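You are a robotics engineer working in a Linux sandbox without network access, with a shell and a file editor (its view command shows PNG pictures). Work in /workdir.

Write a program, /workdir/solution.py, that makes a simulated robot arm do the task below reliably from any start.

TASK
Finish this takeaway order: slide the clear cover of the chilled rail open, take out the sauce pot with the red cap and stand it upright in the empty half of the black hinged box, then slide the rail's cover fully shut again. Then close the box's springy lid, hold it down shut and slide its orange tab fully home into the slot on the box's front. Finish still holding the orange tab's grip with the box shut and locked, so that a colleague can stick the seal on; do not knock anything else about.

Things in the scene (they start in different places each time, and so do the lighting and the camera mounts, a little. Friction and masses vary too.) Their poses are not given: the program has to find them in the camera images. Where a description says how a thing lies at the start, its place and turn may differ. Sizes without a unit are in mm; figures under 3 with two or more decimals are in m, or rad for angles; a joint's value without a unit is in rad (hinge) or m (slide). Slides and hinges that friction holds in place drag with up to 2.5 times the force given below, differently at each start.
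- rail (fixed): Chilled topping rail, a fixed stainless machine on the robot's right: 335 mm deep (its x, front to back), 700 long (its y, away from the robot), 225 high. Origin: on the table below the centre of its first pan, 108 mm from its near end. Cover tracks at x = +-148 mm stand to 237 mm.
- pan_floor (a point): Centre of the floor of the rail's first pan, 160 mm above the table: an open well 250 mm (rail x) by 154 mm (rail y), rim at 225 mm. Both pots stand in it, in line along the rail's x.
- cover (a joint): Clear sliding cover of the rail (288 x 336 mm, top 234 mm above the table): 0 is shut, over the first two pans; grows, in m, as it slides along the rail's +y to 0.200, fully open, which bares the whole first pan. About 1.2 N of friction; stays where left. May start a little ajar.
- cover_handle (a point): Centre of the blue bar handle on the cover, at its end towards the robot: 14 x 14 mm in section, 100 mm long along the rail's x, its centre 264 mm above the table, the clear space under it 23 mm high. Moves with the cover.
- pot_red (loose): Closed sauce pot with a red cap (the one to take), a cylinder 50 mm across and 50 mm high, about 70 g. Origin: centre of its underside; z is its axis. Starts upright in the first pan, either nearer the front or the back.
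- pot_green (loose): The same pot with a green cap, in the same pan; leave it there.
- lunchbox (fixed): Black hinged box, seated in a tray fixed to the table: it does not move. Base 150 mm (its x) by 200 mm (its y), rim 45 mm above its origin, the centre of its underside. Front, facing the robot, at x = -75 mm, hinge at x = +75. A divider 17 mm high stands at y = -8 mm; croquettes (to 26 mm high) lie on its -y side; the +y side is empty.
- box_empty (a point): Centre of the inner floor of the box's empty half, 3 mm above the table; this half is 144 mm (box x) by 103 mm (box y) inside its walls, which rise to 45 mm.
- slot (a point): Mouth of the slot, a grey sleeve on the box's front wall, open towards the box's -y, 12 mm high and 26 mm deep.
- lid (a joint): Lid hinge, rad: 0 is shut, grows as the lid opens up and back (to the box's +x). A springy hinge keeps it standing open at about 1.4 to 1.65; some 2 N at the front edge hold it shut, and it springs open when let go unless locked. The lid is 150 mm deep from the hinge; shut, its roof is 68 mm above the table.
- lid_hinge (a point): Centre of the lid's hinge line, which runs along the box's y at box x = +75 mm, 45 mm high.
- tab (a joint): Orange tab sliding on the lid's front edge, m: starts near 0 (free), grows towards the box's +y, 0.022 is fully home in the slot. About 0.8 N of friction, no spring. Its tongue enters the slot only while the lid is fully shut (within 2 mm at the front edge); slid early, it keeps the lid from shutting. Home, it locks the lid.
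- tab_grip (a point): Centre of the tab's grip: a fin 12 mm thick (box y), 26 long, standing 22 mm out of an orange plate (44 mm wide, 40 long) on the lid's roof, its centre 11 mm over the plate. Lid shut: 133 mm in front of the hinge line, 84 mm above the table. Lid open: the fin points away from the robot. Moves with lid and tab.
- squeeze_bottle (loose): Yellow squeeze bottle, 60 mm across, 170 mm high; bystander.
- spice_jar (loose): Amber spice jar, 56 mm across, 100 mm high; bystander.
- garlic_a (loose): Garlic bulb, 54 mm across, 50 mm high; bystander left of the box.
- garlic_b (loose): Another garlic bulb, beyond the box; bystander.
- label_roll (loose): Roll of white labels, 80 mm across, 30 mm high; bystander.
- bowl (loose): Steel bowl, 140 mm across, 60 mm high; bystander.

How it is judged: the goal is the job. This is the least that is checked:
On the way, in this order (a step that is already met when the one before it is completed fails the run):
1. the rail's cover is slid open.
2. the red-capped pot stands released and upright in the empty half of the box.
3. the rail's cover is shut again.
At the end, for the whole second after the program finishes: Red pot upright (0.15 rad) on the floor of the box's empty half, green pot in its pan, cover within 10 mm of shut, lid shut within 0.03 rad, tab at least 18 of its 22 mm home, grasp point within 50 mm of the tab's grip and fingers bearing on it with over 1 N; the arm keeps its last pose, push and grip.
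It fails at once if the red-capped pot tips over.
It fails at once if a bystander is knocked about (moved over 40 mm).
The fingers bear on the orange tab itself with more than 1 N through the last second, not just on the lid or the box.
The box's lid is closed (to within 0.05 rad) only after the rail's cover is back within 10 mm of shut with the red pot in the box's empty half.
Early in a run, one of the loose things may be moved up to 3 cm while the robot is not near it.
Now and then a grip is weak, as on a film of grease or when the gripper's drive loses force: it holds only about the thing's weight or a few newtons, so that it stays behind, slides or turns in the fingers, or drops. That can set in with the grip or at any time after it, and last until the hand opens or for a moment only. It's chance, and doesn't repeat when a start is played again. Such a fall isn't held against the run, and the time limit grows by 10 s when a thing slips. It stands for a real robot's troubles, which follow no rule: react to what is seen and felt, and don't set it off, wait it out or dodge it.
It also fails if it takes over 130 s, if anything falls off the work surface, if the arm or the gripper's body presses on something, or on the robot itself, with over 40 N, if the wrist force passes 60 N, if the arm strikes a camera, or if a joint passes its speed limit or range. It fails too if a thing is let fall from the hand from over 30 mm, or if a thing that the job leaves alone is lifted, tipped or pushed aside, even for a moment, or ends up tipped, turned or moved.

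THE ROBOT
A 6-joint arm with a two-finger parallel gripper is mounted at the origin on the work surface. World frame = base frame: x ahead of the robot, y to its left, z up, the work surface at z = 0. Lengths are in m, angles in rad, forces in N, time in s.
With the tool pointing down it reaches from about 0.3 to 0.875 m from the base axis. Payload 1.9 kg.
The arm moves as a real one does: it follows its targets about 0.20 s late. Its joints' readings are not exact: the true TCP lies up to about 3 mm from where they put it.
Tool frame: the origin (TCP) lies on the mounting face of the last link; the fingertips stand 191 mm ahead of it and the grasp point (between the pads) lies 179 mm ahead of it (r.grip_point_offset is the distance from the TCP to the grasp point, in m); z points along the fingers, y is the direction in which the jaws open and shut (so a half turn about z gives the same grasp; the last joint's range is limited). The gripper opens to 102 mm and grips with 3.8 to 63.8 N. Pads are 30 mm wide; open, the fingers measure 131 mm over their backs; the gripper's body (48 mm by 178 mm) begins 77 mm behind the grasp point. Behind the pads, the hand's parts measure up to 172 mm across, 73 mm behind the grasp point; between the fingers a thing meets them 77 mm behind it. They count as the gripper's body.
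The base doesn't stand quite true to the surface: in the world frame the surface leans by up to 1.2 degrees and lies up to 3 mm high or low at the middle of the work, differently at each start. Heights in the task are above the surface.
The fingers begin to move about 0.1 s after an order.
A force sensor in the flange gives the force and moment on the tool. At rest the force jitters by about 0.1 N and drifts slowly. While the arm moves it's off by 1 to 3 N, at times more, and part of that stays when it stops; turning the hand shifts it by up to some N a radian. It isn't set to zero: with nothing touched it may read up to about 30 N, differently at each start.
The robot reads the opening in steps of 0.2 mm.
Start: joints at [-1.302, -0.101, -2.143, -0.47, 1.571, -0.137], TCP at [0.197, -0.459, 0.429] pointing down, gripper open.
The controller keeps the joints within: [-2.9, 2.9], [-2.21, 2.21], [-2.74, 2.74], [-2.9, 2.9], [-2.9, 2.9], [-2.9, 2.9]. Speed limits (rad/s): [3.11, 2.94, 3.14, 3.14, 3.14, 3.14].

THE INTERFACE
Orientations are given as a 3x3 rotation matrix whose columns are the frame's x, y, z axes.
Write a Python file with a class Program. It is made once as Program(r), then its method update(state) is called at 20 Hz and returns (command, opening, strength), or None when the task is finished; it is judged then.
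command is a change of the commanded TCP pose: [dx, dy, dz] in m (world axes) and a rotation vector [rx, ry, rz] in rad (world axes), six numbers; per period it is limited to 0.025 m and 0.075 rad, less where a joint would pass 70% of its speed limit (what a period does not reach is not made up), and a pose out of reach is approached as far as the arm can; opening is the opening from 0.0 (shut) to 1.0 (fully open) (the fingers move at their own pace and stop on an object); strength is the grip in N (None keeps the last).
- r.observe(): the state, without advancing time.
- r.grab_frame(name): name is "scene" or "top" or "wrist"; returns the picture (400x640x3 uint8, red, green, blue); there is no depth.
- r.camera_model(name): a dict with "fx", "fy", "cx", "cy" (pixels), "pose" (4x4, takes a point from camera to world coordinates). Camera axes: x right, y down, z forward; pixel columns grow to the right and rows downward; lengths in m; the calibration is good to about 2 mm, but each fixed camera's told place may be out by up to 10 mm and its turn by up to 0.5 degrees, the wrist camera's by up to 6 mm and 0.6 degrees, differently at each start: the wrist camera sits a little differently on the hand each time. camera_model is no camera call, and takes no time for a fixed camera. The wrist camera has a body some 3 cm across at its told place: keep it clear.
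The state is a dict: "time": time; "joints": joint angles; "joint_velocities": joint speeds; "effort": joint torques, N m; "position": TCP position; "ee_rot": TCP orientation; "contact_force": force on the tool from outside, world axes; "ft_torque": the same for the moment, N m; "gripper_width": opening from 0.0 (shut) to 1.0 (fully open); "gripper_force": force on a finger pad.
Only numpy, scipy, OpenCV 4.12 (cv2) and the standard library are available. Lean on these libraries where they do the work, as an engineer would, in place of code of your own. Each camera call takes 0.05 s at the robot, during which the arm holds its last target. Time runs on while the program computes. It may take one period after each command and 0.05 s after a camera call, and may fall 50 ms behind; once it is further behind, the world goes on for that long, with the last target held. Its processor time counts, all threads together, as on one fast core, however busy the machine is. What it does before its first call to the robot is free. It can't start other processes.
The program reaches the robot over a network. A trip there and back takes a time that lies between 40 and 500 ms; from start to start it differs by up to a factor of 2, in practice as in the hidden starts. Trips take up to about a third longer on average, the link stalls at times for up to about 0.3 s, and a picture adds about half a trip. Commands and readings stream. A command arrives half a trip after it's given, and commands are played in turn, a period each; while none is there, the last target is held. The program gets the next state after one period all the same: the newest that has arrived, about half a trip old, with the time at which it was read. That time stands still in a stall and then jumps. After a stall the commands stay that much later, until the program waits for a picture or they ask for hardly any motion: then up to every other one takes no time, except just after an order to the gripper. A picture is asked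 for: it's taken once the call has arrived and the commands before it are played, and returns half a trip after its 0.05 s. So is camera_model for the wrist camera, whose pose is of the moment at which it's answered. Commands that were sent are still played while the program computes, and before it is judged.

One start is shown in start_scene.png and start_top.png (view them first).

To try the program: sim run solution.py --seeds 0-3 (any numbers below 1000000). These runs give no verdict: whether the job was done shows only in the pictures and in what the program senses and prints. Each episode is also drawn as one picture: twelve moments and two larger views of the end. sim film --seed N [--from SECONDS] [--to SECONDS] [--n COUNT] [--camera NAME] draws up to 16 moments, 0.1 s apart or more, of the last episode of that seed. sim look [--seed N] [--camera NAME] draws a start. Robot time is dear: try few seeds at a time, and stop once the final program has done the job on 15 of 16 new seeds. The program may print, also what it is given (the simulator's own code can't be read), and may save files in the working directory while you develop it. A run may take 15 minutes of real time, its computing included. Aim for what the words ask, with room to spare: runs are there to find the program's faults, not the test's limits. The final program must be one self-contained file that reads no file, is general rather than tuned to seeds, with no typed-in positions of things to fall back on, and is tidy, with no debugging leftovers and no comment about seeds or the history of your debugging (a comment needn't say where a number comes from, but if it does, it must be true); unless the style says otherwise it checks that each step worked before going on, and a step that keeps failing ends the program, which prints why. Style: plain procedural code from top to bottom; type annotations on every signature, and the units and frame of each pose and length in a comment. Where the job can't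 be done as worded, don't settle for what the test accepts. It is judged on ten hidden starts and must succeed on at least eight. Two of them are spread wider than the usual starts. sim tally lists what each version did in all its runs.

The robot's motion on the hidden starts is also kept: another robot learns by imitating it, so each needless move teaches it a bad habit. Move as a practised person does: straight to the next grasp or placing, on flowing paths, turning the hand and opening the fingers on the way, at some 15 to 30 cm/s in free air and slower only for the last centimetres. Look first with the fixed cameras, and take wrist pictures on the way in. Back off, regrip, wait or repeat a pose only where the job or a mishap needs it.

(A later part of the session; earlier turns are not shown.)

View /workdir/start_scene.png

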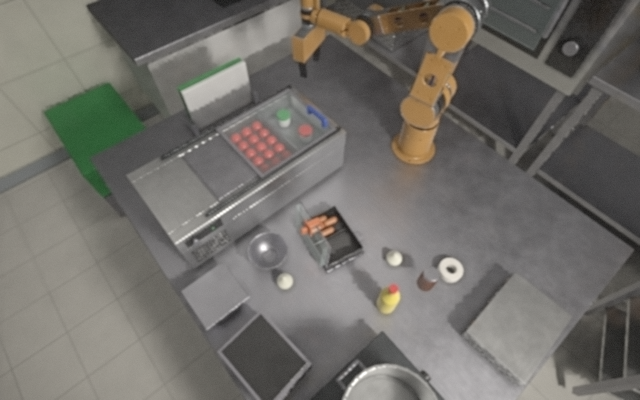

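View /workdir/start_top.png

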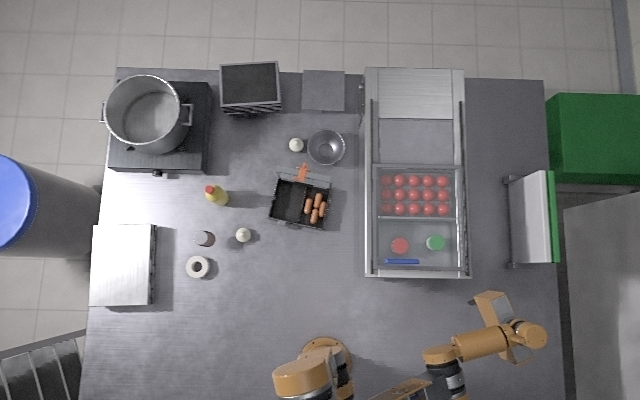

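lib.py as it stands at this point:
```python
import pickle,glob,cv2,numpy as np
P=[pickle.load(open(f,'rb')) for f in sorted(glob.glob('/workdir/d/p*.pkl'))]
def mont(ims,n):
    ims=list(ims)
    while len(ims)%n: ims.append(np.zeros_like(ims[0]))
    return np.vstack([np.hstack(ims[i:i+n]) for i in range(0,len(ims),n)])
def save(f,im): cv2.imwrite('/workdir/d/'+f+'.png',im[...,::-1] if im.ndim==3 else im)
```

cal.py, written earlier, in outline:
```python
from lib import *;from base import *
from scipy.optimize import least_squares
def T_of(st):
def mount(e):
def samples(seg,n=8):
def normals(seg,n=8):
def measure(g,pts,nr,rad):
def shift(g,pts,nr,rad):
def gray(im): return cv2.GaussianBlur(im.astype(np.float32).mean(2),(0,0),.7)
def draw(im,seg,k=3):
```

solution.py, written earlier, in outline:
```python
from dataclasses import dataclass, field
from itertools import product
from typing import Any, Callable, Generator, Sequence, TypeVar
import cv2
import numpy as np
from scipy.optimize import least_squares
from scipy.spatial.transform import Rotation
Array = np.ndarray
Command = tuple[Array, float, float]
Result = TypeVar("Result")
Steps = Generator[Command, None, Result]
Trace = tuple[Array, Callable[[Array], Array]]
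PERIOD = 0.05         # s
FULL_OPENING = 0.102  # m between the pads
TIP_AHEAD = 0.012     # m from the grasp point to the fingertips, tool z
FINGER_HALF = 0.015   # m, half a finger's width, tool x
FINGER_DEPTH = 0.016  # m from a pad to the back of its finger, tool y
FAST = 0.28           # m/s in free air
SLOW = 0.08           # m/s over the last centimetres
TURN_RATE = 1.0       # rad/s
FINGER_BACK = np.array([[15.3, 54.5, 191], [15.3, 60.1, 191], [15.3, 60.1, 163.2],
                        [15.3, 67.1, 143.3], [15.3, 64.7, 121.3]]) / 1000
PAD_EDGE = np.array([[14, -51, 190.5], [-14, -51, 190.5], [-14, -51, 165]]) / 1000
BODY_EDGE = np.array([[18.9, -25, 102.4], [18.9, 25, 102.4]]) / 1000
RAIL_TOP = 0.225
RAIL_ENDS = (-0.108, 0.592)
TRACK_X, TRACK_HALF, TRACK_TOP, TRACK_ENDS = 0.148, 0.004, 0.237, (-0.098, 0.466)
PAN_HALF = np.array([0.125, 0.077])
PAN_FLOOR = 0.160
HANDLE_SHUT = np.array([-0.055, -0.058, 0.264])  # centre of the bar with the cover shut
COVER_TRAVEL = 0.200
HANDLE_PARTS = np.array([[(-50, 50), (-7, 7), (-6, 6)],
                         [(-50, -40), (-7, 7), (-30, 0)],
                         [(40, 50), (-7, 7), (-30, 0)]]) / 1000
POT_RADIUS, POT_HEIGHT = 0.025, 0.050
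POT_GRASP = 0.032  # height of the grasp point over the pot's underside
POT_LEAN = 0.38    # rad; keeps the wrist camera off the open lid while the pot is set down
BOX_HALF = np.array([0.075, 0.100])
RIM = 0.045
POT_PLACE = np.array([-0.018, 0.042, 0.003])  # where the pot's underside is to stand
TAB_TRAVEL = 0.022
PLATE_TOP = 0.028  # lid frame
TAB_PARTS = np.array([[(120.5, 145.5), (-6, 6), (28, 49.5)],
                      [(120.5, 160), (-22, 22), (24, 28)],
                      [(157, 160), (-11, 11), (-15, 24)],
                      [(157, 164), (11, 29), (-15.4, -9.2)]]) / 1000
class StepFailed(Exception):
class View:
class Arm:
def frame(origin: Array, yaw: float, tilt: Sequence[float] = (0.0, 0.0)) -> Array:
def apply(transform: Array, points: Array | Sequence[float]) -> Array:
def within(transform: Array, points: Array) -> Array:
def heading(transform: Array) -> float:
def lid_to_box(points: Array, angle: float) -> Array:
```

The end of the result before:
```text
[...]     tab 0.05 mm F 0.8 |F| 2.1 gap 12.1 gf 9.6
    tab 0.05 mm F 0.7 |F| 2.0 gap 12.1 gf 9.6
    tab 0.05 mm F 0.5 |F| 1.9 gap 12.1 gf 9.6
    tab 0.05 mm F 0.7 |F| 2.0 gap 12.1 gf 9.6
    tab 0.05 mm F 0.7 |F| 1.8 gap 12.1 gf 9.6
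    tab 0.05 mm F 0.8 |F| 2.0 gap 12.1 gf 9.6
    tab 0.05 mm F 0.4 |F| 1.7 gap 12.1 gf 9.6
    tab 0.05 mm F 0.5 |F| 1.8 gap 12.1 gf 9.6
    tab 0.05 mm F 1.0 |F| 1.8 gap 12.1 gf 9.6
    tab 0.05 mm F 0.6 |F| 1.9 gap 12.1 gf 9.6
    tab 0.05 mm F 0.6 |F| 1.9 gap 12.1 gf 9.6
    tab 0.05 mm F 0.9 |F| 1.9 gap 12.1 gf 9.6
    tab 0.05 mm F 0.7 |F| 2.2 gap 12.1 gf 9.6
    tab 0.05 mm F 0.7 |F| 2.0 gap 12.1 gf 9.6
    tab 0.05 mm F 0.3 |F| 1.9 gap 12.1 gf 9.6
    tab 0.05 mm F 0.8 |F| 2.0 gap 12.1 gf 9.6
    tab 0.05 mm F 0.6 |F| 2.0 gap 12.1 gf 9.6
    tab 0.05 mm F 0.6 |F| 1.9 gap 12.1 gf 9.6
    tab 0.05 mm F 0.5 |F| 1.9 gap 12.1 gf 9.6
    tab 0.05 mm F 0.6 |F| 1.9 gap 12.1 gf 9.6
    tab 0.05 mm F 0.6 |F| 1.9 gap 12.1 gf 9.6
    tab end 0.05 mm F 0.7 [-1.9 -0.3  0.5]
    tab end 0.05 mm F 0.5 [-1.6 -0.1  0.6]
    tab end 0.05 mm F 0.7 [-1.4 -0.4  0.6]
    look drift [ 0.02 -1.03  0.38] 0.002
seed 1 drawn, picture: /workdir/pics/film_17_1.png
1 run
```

```bash
cd /workdir; cat > an.py <<'E'
from lib import *
from scipy.spatial.transform import Rotation as Rot
from scipy.optimize import least_squares
np.set_printoptions(precision=2,suppress=True,linewidth=170)
KX=np.load('/workdir/d/kin.npy')
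def fk(q):
    R=np.eye(3);t=np.zeros(3)
    for i in range(6):
        a=KX[6*i:6*i+3];c=KX[6*i+3:6*i+6];Ri=Rot.from_rotvec(q[i]*a).as_matrix();t=t+R@(c-Ri@c);R=R@Ri
    return t+R@KX[36:39],R@Rot.from_rotvec(KX[39:42]).as_matrix()
def ik(p,R,q0):
    def f(q): t,Q=fk(q);return np.r_[t-p,Rot.from_matrix(Q@R.T).as_rotvec()*.3]
    r=least_squares(f,q0,method='lm');return r.x,np.sqrt(2*r.cost)
def gp(st): return st['position']+st['ee_rot'][:,2]*.1794
def T_of(st):
    T=np.eye(4);T[:3,:3]=st['ee_rot'];T[:3,3]=st['position'];return T
E
python3 -c "
from an import *
log,pics=pickle.load(open('d/tour.pkl','rb'))
for i in list(range(34,70,3))+list(range(120,260,7)):
    st,p,R,_,_=log[i];q,_=ik(p-R[:,2]*.1794,R,st['joints']);print(round(st['time'],2),(st['joints']-q)*1e3,(gp(st)-p)*1e3)
log,pics=pickle.load(open('d/r1799218250763.pkl','rb'))
save('a',mont([p[1] for p in pics],3))
i0=[i for i,l in enumerate(log) if l[2]==.023][0]
for st,p,o,nm in log[i0:i0+90:2]: print(round(st['time'],2),p[:3]*1e3,gp(st)*1e3,st['contact_force'],round(st['gripper_force'],1))
"
```

View /workdir/d/a.png

```text
2.83 [ -82.7   -15.44  -25.55  -11.02   -0.26 -167.99] [-30.11 -25.98  -4.76]
2.93 [-38.99  -8.64 -13.31  -5.2   -0.35 -83.9 ] [-14.3  -12.3   -2.29]
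3.1 [ -6.5   -1.96  -3.21  -1.01  -0.6  -20.25] [-2.63 -1.98 -0.66]
4.0 [ -0.12 -12.5   64.66  76.35  -1.19  -0.06] [-0.02 -0.46 26.48]
4.15 [ -0.09 -22.09  97.4  118.69  -1.19  -0.06] [-0.01 -0.45 40.56]
4.3 [ -0.06 -20.47  86.46 101.72  -1.19  -0.06] [ 0.67 -1.16 37.16]
4.47 [-0.05 -7.23 29.72 38.35 -1.2  -0.06] [-0.14 -0.29 12.08]
4.61 [-0.05 -0.63  8.67 11.55 -1.2  -0.07] [-0.18 -0.24  2.72]
5.45 [-0.05  0.07  1.28  0.3  -1.2  -0.06] [ 0.02 -0.45  0.62]
5.56 [-0.85  0.98  1.95  0.1  -1.2   0.83] [-0.04 -0.97  0.6 ]
5.75 [-12.55  13.81  11.83  -2.82  -1.2   13.66] [-0.68 -8.46  0.58]
5.88 [-37.66  39.93  31.47  -9.26  -1.2   39.67] [ -2.04 -24.07   0.55]
8.53 [-42.04 -67.99  20.74  89.25  -1.17  34.21] [ -3.15 -23.92  26.05]
8.83 [ -4.6  -42.72  77.22 116.19  -0.68   3.42] [ 0.49 -2.45 39.39]
10.02 [-0.36 -0.74  0.3  -0.44 -0.43 -0.37] [ 0.33 -0.16  0.63]
10.33 [ -9.28  19.04  99.45 199.45  25.55  -7.73] [-6.57 -1.63  0.58]
10.72 [-23.8  -31.39 224.15 541.93  67.34 -10.86] [-14.8   -3.24   4.7 ]
11.04 [  -4.05 -118.39   85.47  254.31   12.86   -2.2 ] [-2.2  -0.11 38.76]
11.4 [ -0.47 -10.38   5.89  23.67   0.84  -1.12] [-0.48 -0.28  1.97]
12.45 [ 26.12 100.42  17.08 -82.99  -9.19  24.4 ] [  7.65  15.87 -19.28]
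12.79 [ 71.77   1.08 142.19 139.5  -23.98  64.51] [18.76 40.54 36.06]
13.14 [  4.28 -90.79  39.07 115.08  -2.85   5.37] [ 3.24  2.73 32.09]
14.23 [  -0.45   90.34  -30.39 -122.29   -0.25   -0.48] [  0.32  -0.17 -25.19]
14.57 [  26.75  -35.47 -309.69 -436.2   -30.41   19.72] [-50.05 -11.2  -33.08]
14.93 [  34.38 -256.53 -459.61 -475.17  -37.02   27.4 ] [-76.19 -15.62   0.94]
15.28 [  1.89 -24.22 -51.   -57.59  -4.35   2.87] [-5.71 -1.77 -1.22]
16.27 [-0.37 -0.7   0.06 -0.69 -0.34 -0.31] [ 0.3  -0.21  0.58]
16.61 [  5.19 -85.25 -98.21 -14.38  -0.34   5.26] [-31.37  -6.95   0.57]
16.94 [   7.2  -154.08  -89.45   60.89   -0.34    6.65] [-42.24  -9.02  32.29]
17.31 [ -0.22 -22.43  14.32  36.14  -0.34   0.11] [-1.35 -0.65 13.92]
18.32 [-3.36 58.95 52.96 -7.48 -0.35 -3.43] [19.63  3.98 -6.66]
18.68 [-20.56 319.48 234.62 -85.95  -0.34 -19.89] [ 99.74  20.25 -37.55]
65.06 [622.97 167.93 271.17] [615.74 155.68 269.75] [ 4.36  0.96 -2.11] 0.0
65.78 [628.2  167.01 269.29] [620.89 166.8  268.95] [ 3.46  0.88 -1.8 ] 0.0
65.87 [643.99 164.2  263.6 ] [620.88 166.9  268.9 ] [ 3.11  1.   -1.82] 0.0
65.97 [667.71 159.99 254.83] [620.88 166.96 268.87] [ 3.49  0.62 -1.94] 0.0
66.03 [688.41 156.29 244.3 ] [620.88 166.98 268.86] [ 3.56  0.6  -2.2 ] 0.0
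66.17 [698.82 154.37 231.48] [621.62 167.51 269.53] [ 3.25  0.58 -1.91] 0.0
66.28 [700.98 153.9  217.11] [624.25 168.39 270.03] [ 3.02  1.55 -2.19] 0.0
66.39 [697.86 154.51 205.23] [634.02 167.81 268.37] [ 3.11  1.08 -1.26] 0.0
66.47 [687.32 156.76 199.31] [647.6  165.58 264.17] [ 3.6   0.94 -1.42] 0.0
66.61 [671.05 160.26 197.43] [673.8  160.58 251.12] [ 4.16  1.36 -0.76] 0.0
66.68 [653.68 163.98 195.08] [685.56 158.06 241.27] [ 4.58  0.73 -1.5 ] 0.0
66.77 [636.71 167.6  190.72] [693.76 156.19 229.55] [ 4.32  1.46 -1.37] 0.0
66.87 [620.38 171.06 184.29] [697.67 155.39 216.69] [ 4.    0.59 -2.24] 0.0
67.01 [604.92 174.32 175.87] [691.78 155.56 203.28] [ 5.4  1.  -0.5] 0.6
67.11 [590.58 177.32 165.6 ] [680.29 157.79 198.47] [ 4.97  0.64 -1.23] 0.4
67.2 [577.56 180.02 153.63] [666.89 160.98 196.74] [ 4.78  1.04 -1.17] 0.4
67.3 [566.06 182.37 140.12] [650.91 164.68 194.3 ] [ 3.93 -0.12 -0.95] 0.4
67.41 [556.26 184.34 125.35] [633.31 168.58 189.19] [ 4.26 -0.11 -0.45] 0.5
67.48 [548.59 185.84 110.69] [621.43 171.18 184.22] [ 4.66  0.48 -0.51] 0.5
67.59 [543.46 186.81  98.73] [605.05 174.74 175.05] [ 4.11  0.79 -1.55] 0.6
67.7 [540.41 187.37  90.59] [589.95 177.98 163.71] [ 4.85  0.48 -0.8 ] 0.6
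67.79 [538.82 187.66  86.15] [578.41 180.44 152.63] [ 5.21 -0.13 -1.44] 0.5
67.9 [538.32 187.75  84.76] [566.68 183.   138.74] [ 5.47  0.34 -1.19] 0.6
68.01 [538.29 187.76  84.67] [556.79 185.02 123.28] [ 5.15  1.19 -1.14] 0.6
68.08 [538.29 187.76  84.67] [551.76 185.95 113.96] [ 5.37  1.24 -0.06] 0.7
68.21 [538.29 187.76  84.67] [544.59 187.12  98.82] [ 5.65  1.09 -0.39] 0.7
68.29 [538.29 187.76  84.67] [541.9  187.54  92.47] [ 5.91  0.32 -1.49] 0.7
68.38 [538.29 187.76  84.67] [540.11 187.86  88.16] [ 5.59  1.05 -1.  ] 0.7
68.51 [538.29 187.76  84.67] [539.23 188.11  85.99] [ 5.37  0.29 -0.53] 0.7
68.61 [538.29 187.76  84.67] [539.03 188.2   85.55] [ 5.4   0.23 -0.49] 0.7
68.71 [538.29 187.76  84.67] [538.91 188.26  85.29] [ 5.27 -0.3   0.38] 1.1
68.78 [538.29 187.76  84.67] [538.9  188.29  85.18] [ 4.89 -0.47  1.43] 1.6
68.89 [538.29 187.76  84.67] [538.88 188.32  85.07] [ 4.85 -0.53  2.3 ] 2.0
69.0 [538.29 187.76  84.67] [538.87 188.33  84.99] [ 5.25 -0.64  3.15] 2.4
69.09 [538.29 187.76  84.67] [538.85 188.33  84.93] [ 5.72 -1.07  3.69] 2.6
69.2 [538.29 187.76  84.67] [538.85 188.34  84.92] [ 5.37 -0.84  3.78] 2.7
69.31 [538.29 187.76  84.67] [538.85 188.34  84.92] [ 5.54 -1.15  3.8 ] 2.7
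69.36 [538.29 187.76  84.67] [538.85 188.34  84.92] [ 5.31 -1.32  3.97] 2.7
69.47 [538.29 187.76  84.67] [538.85 188.34  84.91] [ 5.75 -0.86  3.95] 2.7
69.58 [538.29 187.76  84.67] [538.85 188.34  84.91] [ 5.31 -1.04  3.97] 2.7
69.71 [538.29 187.76  84.67] [538.8  188.32  84.88] [ 7.48 -0.89  3.79] 2.7
69.78 [538.29 187.76  84.67] [538.78 188.31  84.87] [ 8.05 -0.9   3.9 ] 2.7
69.89 [538.29 187.76  84.67] [538.77 188.3   84.87] [ 8.53 -0.69  3.78] 2.7
70.01 [538.29 187.76  84.55] [538.76 188.3   84.87] [ 8.74 -1.12  3.63] 2.7
70.1 [538.29 187.75  84.31] [538.76 188.3   84.87] [ 8.86 -0.96  3.62] 2.7
```

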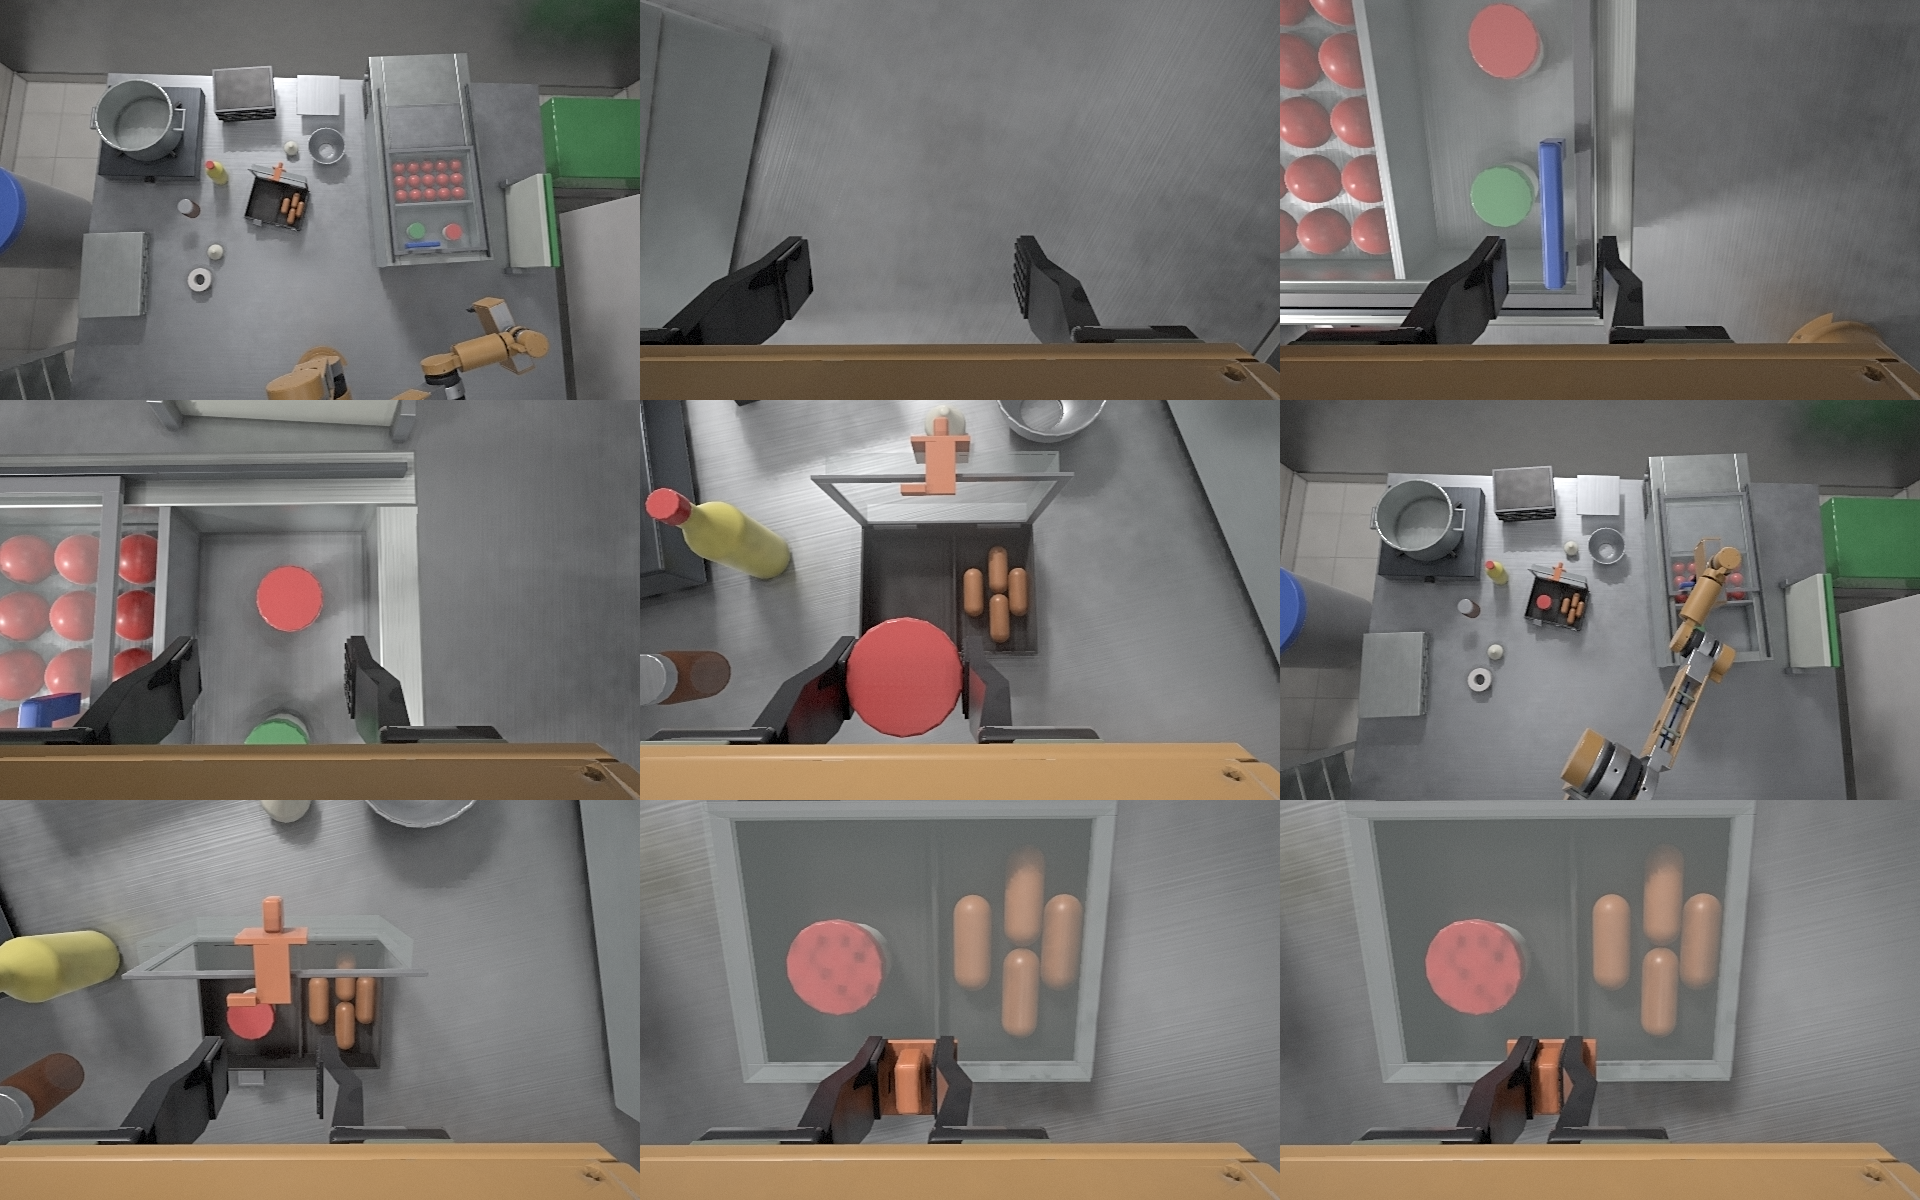

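```bash
cd /workdir; cat > cal4.py <<'E'
from cal import *
log,pics=pickle.load(open('d/tour.pkl','rb'));W=[p for p in pics if p[0]=='wrist']
log,pics=pickle.load(open('d/r1799218250763.pkl','rb'))
I=[(i,o['wrist'][0],102.) for i,o in enumerate(P)]+[(0,W[10][2],W[10][4]['gripper_width']*102)]+[(2,pics[k][1],pics[k][2]['gripper_width']*102) for k in (2,3,6)]
print([i[2] for i in I[12:]])
def fseg(g,op):
    w,yi,yo,zk,y2,z2,y3,wp,zp0,zp1,xb,yp,zb=g[:13];s=[];d=(op-102)/2
    R=np.array([[w,yi,191],[w,yo,191],[w,yo,zk],[w,y2,z2],[w,y3,z2-22]])+[0,d,0];L=R*[1,-1,1]
    s+=[R[i:i+2] for i in range(4)]+[L[i:i+2][::-1] for i in range(4)]
    s+=[[[wp,-yp-d,zp1],[-wp,-yp-d,zp1]],[[-wp,-yp-d,zp1],[-wp,-yp-d,zp0]]]
    s+=[[[xb,-25,zb],[xb,25,zb]]]
    return np.array(s,float)/1e3
g0=np.array([15.3,54.5,60.14,163.18,67.12,143.25,64.66,13.97,165.,190.5,18.91,51,102.4])
def pix(g,e,op): return project(dict(CAM,pose=mount(e)),fseg(g,op))
E=np.array([[2.71,-3.16,4.49,-.49,-.09,.18],[4.07,-1.05,2.03,.23,-.17,-.26],[1.57,3.42,3.41,-.15,.02,.14],[-1.24,-1.64,4.83,-.4,.11,-.06],[-2.61,-.71,-3.06,-.26,.32,.29],[-5.21,-2.53,-.93,-.14,.14,-.3],[-.64,-2.43,6.86,-.2,.07,.18],[-1.16,1.55,3.34,-.02,.3,.29],[.82,2,3.89,.29,-.03,-.28],[4.03,-1.18,.54,.39,-.02,0],[2.96,2.51,-.31,-.39,-.09,.09],[.32,-2.57,4.73,.09,-.49,.03]]);g=g0.copy()
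for rad in (4,3,2,2):
    D=[]
    for k,im,op in I:
        s=pix(g,E[k],op);p=samples(s);n=normals(s);a,m=measure(gray(im),p,n,rad);t=p+n*a[:,None];w=np.clip(m/12,0,1)
        t[80:]=p[80:]+n[80:]*measure(cv2.GaussianBlur(im[...,2].astype(np.float32)-im[...,0],(0,0),.7),p[80:],n[80:],rad+1)[0][:,None];w[80:]=1
        if op<100: w[64:]=0;w*=2
        D.append((t,n,w))
    def res(x):
        e=x[13:].reshape(12,6)
        return np.r_[np.concatenate([((samples(pix(x[:13],e[k],op))-t)*n).sum(1)*w/.4 for (k,_,op),(t,n,w) in zip(I,D)]),(e/[3,3,3,.3,.3,.3]).ravel()*.7,(x[:13]-g0)/5]
    r=least_squares(res,np.r_[g,E.ravel()],loss='soft_l1');g=r.x[:13];E=r.x[13:].reshape(12,6);print(g,E.mean(0))
print(E);print((r.fun[:88*16].reshape(16,11,8)*.4).mean(2)[10:])
E
python3 cal4.py
```

```text
[0.4321694782267556, 44.94562573558258, 73.9009807767752, 44.94562573558258]
[ 14.35  54.05  60.57 162.8   67.56 142.82  65.17  15.37 164.83 190.9   21.29  51.56  97.12] [-0.04 -0.36  1.21 -0.08  0.02  0.01]
[ 14.33  54.52  60.57 162.8   67.56 142.83  65.16  15.48 165.   191.07  21.52  51.62  96.77] [-0.06 -0.37  1.2  -0.09  0.02  0.01]
[ 14.33  54.53  60.57 162.79  67.55 142.81  65.16  15.48 165.01 191.06  21.41  51.62  96.92] [-0.06 -0.37  1.21 -0.09  0.01  0.01]
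[ 14.34  54.5   60.57 162.78  67.55 142.81  65.16  15.49 165.01 191.1   21.42  51.64  96.9 ] [-0.06 -0.37  1.2  -0.09  0.02  0.01]
[[ 2.06 -3.38  2.93 -0.55  0.    0.1 ]
 [ 3.38 -0.97  0.53  0.22 -0.08 -0.27]
 [ 1.21  3.38  1.79 -0.21  0.04  0.07]
 [-1.8  -1.54  3.58 -0.41  0.11 -0.06]
 [-2.85 -0.34 -3.82 -0.17  0.18  0.31]
 [-5.38 -2.15 -1.59 -0.04 -0.03 -0.28]
 [-1.28 -2.37  5.49 -0.22  0.12  0.18]
 [-1.66  1.75  2.2   0.01  0.28  0.3 ]
 [ 0.15  2.08  2.45  0.26  0.04 -0.28]
 [ 3.39 -1.04 -0.89  0.39  0.04 -0.  ]
 [ 2.36  2.59 -1.72 -0.41 -0.05  0.08]
 [-0.29 -2.46  3.4   0.08 -0.46  0.04]]
[[ 0.06  0.01 -0.08  0.02  0.06 -0.01 -0.08  0.04 -0.04  0.05  0.03]
 [ 0.    0.06 -0.04  0.    0.02 -0.03 -0.12  0.02 -0.02 -0.09  0.02]
 [-0.22 -0.39  0.36 -0.4   0.18  0.32 -0.12  0.15  0.    0.    0.  ]
 [ 0.07 -0.18  0.04 -0.19 -0.27 -0.11 -0.31 -0.35  0.    0.    0.  ]
 [-0.08  2.1   1.49  2.98  0.08  0.97  1.4   1.72  0.    0.    0.  ]
 [ 0.27 -0.89  0.12 -0.4   0.4  -0.48 -0.09 -0.1   0.    0.    0.  ]]
```

```bash
cd /workdir; sed -i 's/for k in (2,3,6)/for k in (2,6)/; s/88\*16/88*15/; s/reshape(16,/reshape(15,/' cal4.py; python3 cal4.py | head -8; cat > t3.py <<'E'
from an import *
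import solution as S
from solution import *
import cal
log,pics=pickle.load(open('d/r1799218250763.pkl','rb'))
V=[View(p[1],dict(p[3],pose=T_of(p[2])@p[3]['pose'])) if p[3] and p[0]=='wrist' else None for p in pics]
b=frame(np.array([.598,.175,0]),-.218);ims=[]
for k,f in ((4,0),(6,1)):
    B,a,t=fit_box(V[k],b,1.45,f);print(B[:3,3]*1e3,B[:2,2]*1e3,a,t)
    c=V[k].camera;tp=lambda p:project(c,apply(B,lid_to_box(p+(0,t,0),a)))
    rim=np.array([[-75,100,45],[75,100,45],[75,-100,45],[-75,-100,45],[-75,100,45]])/1e3
    ims.append(cal.draw(V[k].image,np.r_[tp(silhouette(TAB_PARTS,tp))[::2],project(c,apply(B,pieces(rim,14)))[::2]],4)[:1200,720:1680])
save('a',mont(ims,2))
E
python3 t3.py
```

View /workdir/d/a.png

```text
[0.4321694782267556, 44.94562573558258, 44.94562573558258]
[ 14.43  54.4   60.54 162.89  67.5  142.87  65.1   15.38 164.97 191.12  21.36  51.59  97.18] [-0.05 -0.4   1.35 -0.09  0.03  0.01]
[ 14.4   54.51  60.54 162.9   67.5  142.88  65.1   15.49 165.   191.29  21.54  51.66  96.92] [-0.06 -0.4   1.37 -0.09  0.02  0.01]
[ 14.41  54.54  60.53 162.87  67.5  142.86  65.1   15.45 164.99 191.22  21.44  51.64  97.05] [-0.06 -0.4   1.36 -0.09  0.02  0.01]
[ 14.4   54.52  60.53 162.87  67.5  142.86  65.1   15.45 165.   191.21  21.45  51.63  97.04] [-0.06 -0.4   1.36 -0.09  0.02  0.01]
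[[ 2.03 -3.35  3.13 -0.54  0.01  0.1 ]
 [ 3.4  -1.    0.68  0.21 -0.08 -0.27]
 [ 1.02  3.38  2.14 -0.18  0.08  0.08]
[598.36 175.1   -3.43] [ 19.09 -10.72] 1.4202810398316161 0.0032532122221956895
[591.26 175.17  -5.67] [6.86 3.88] 1.4730531365152215 0.001830693722320969
```

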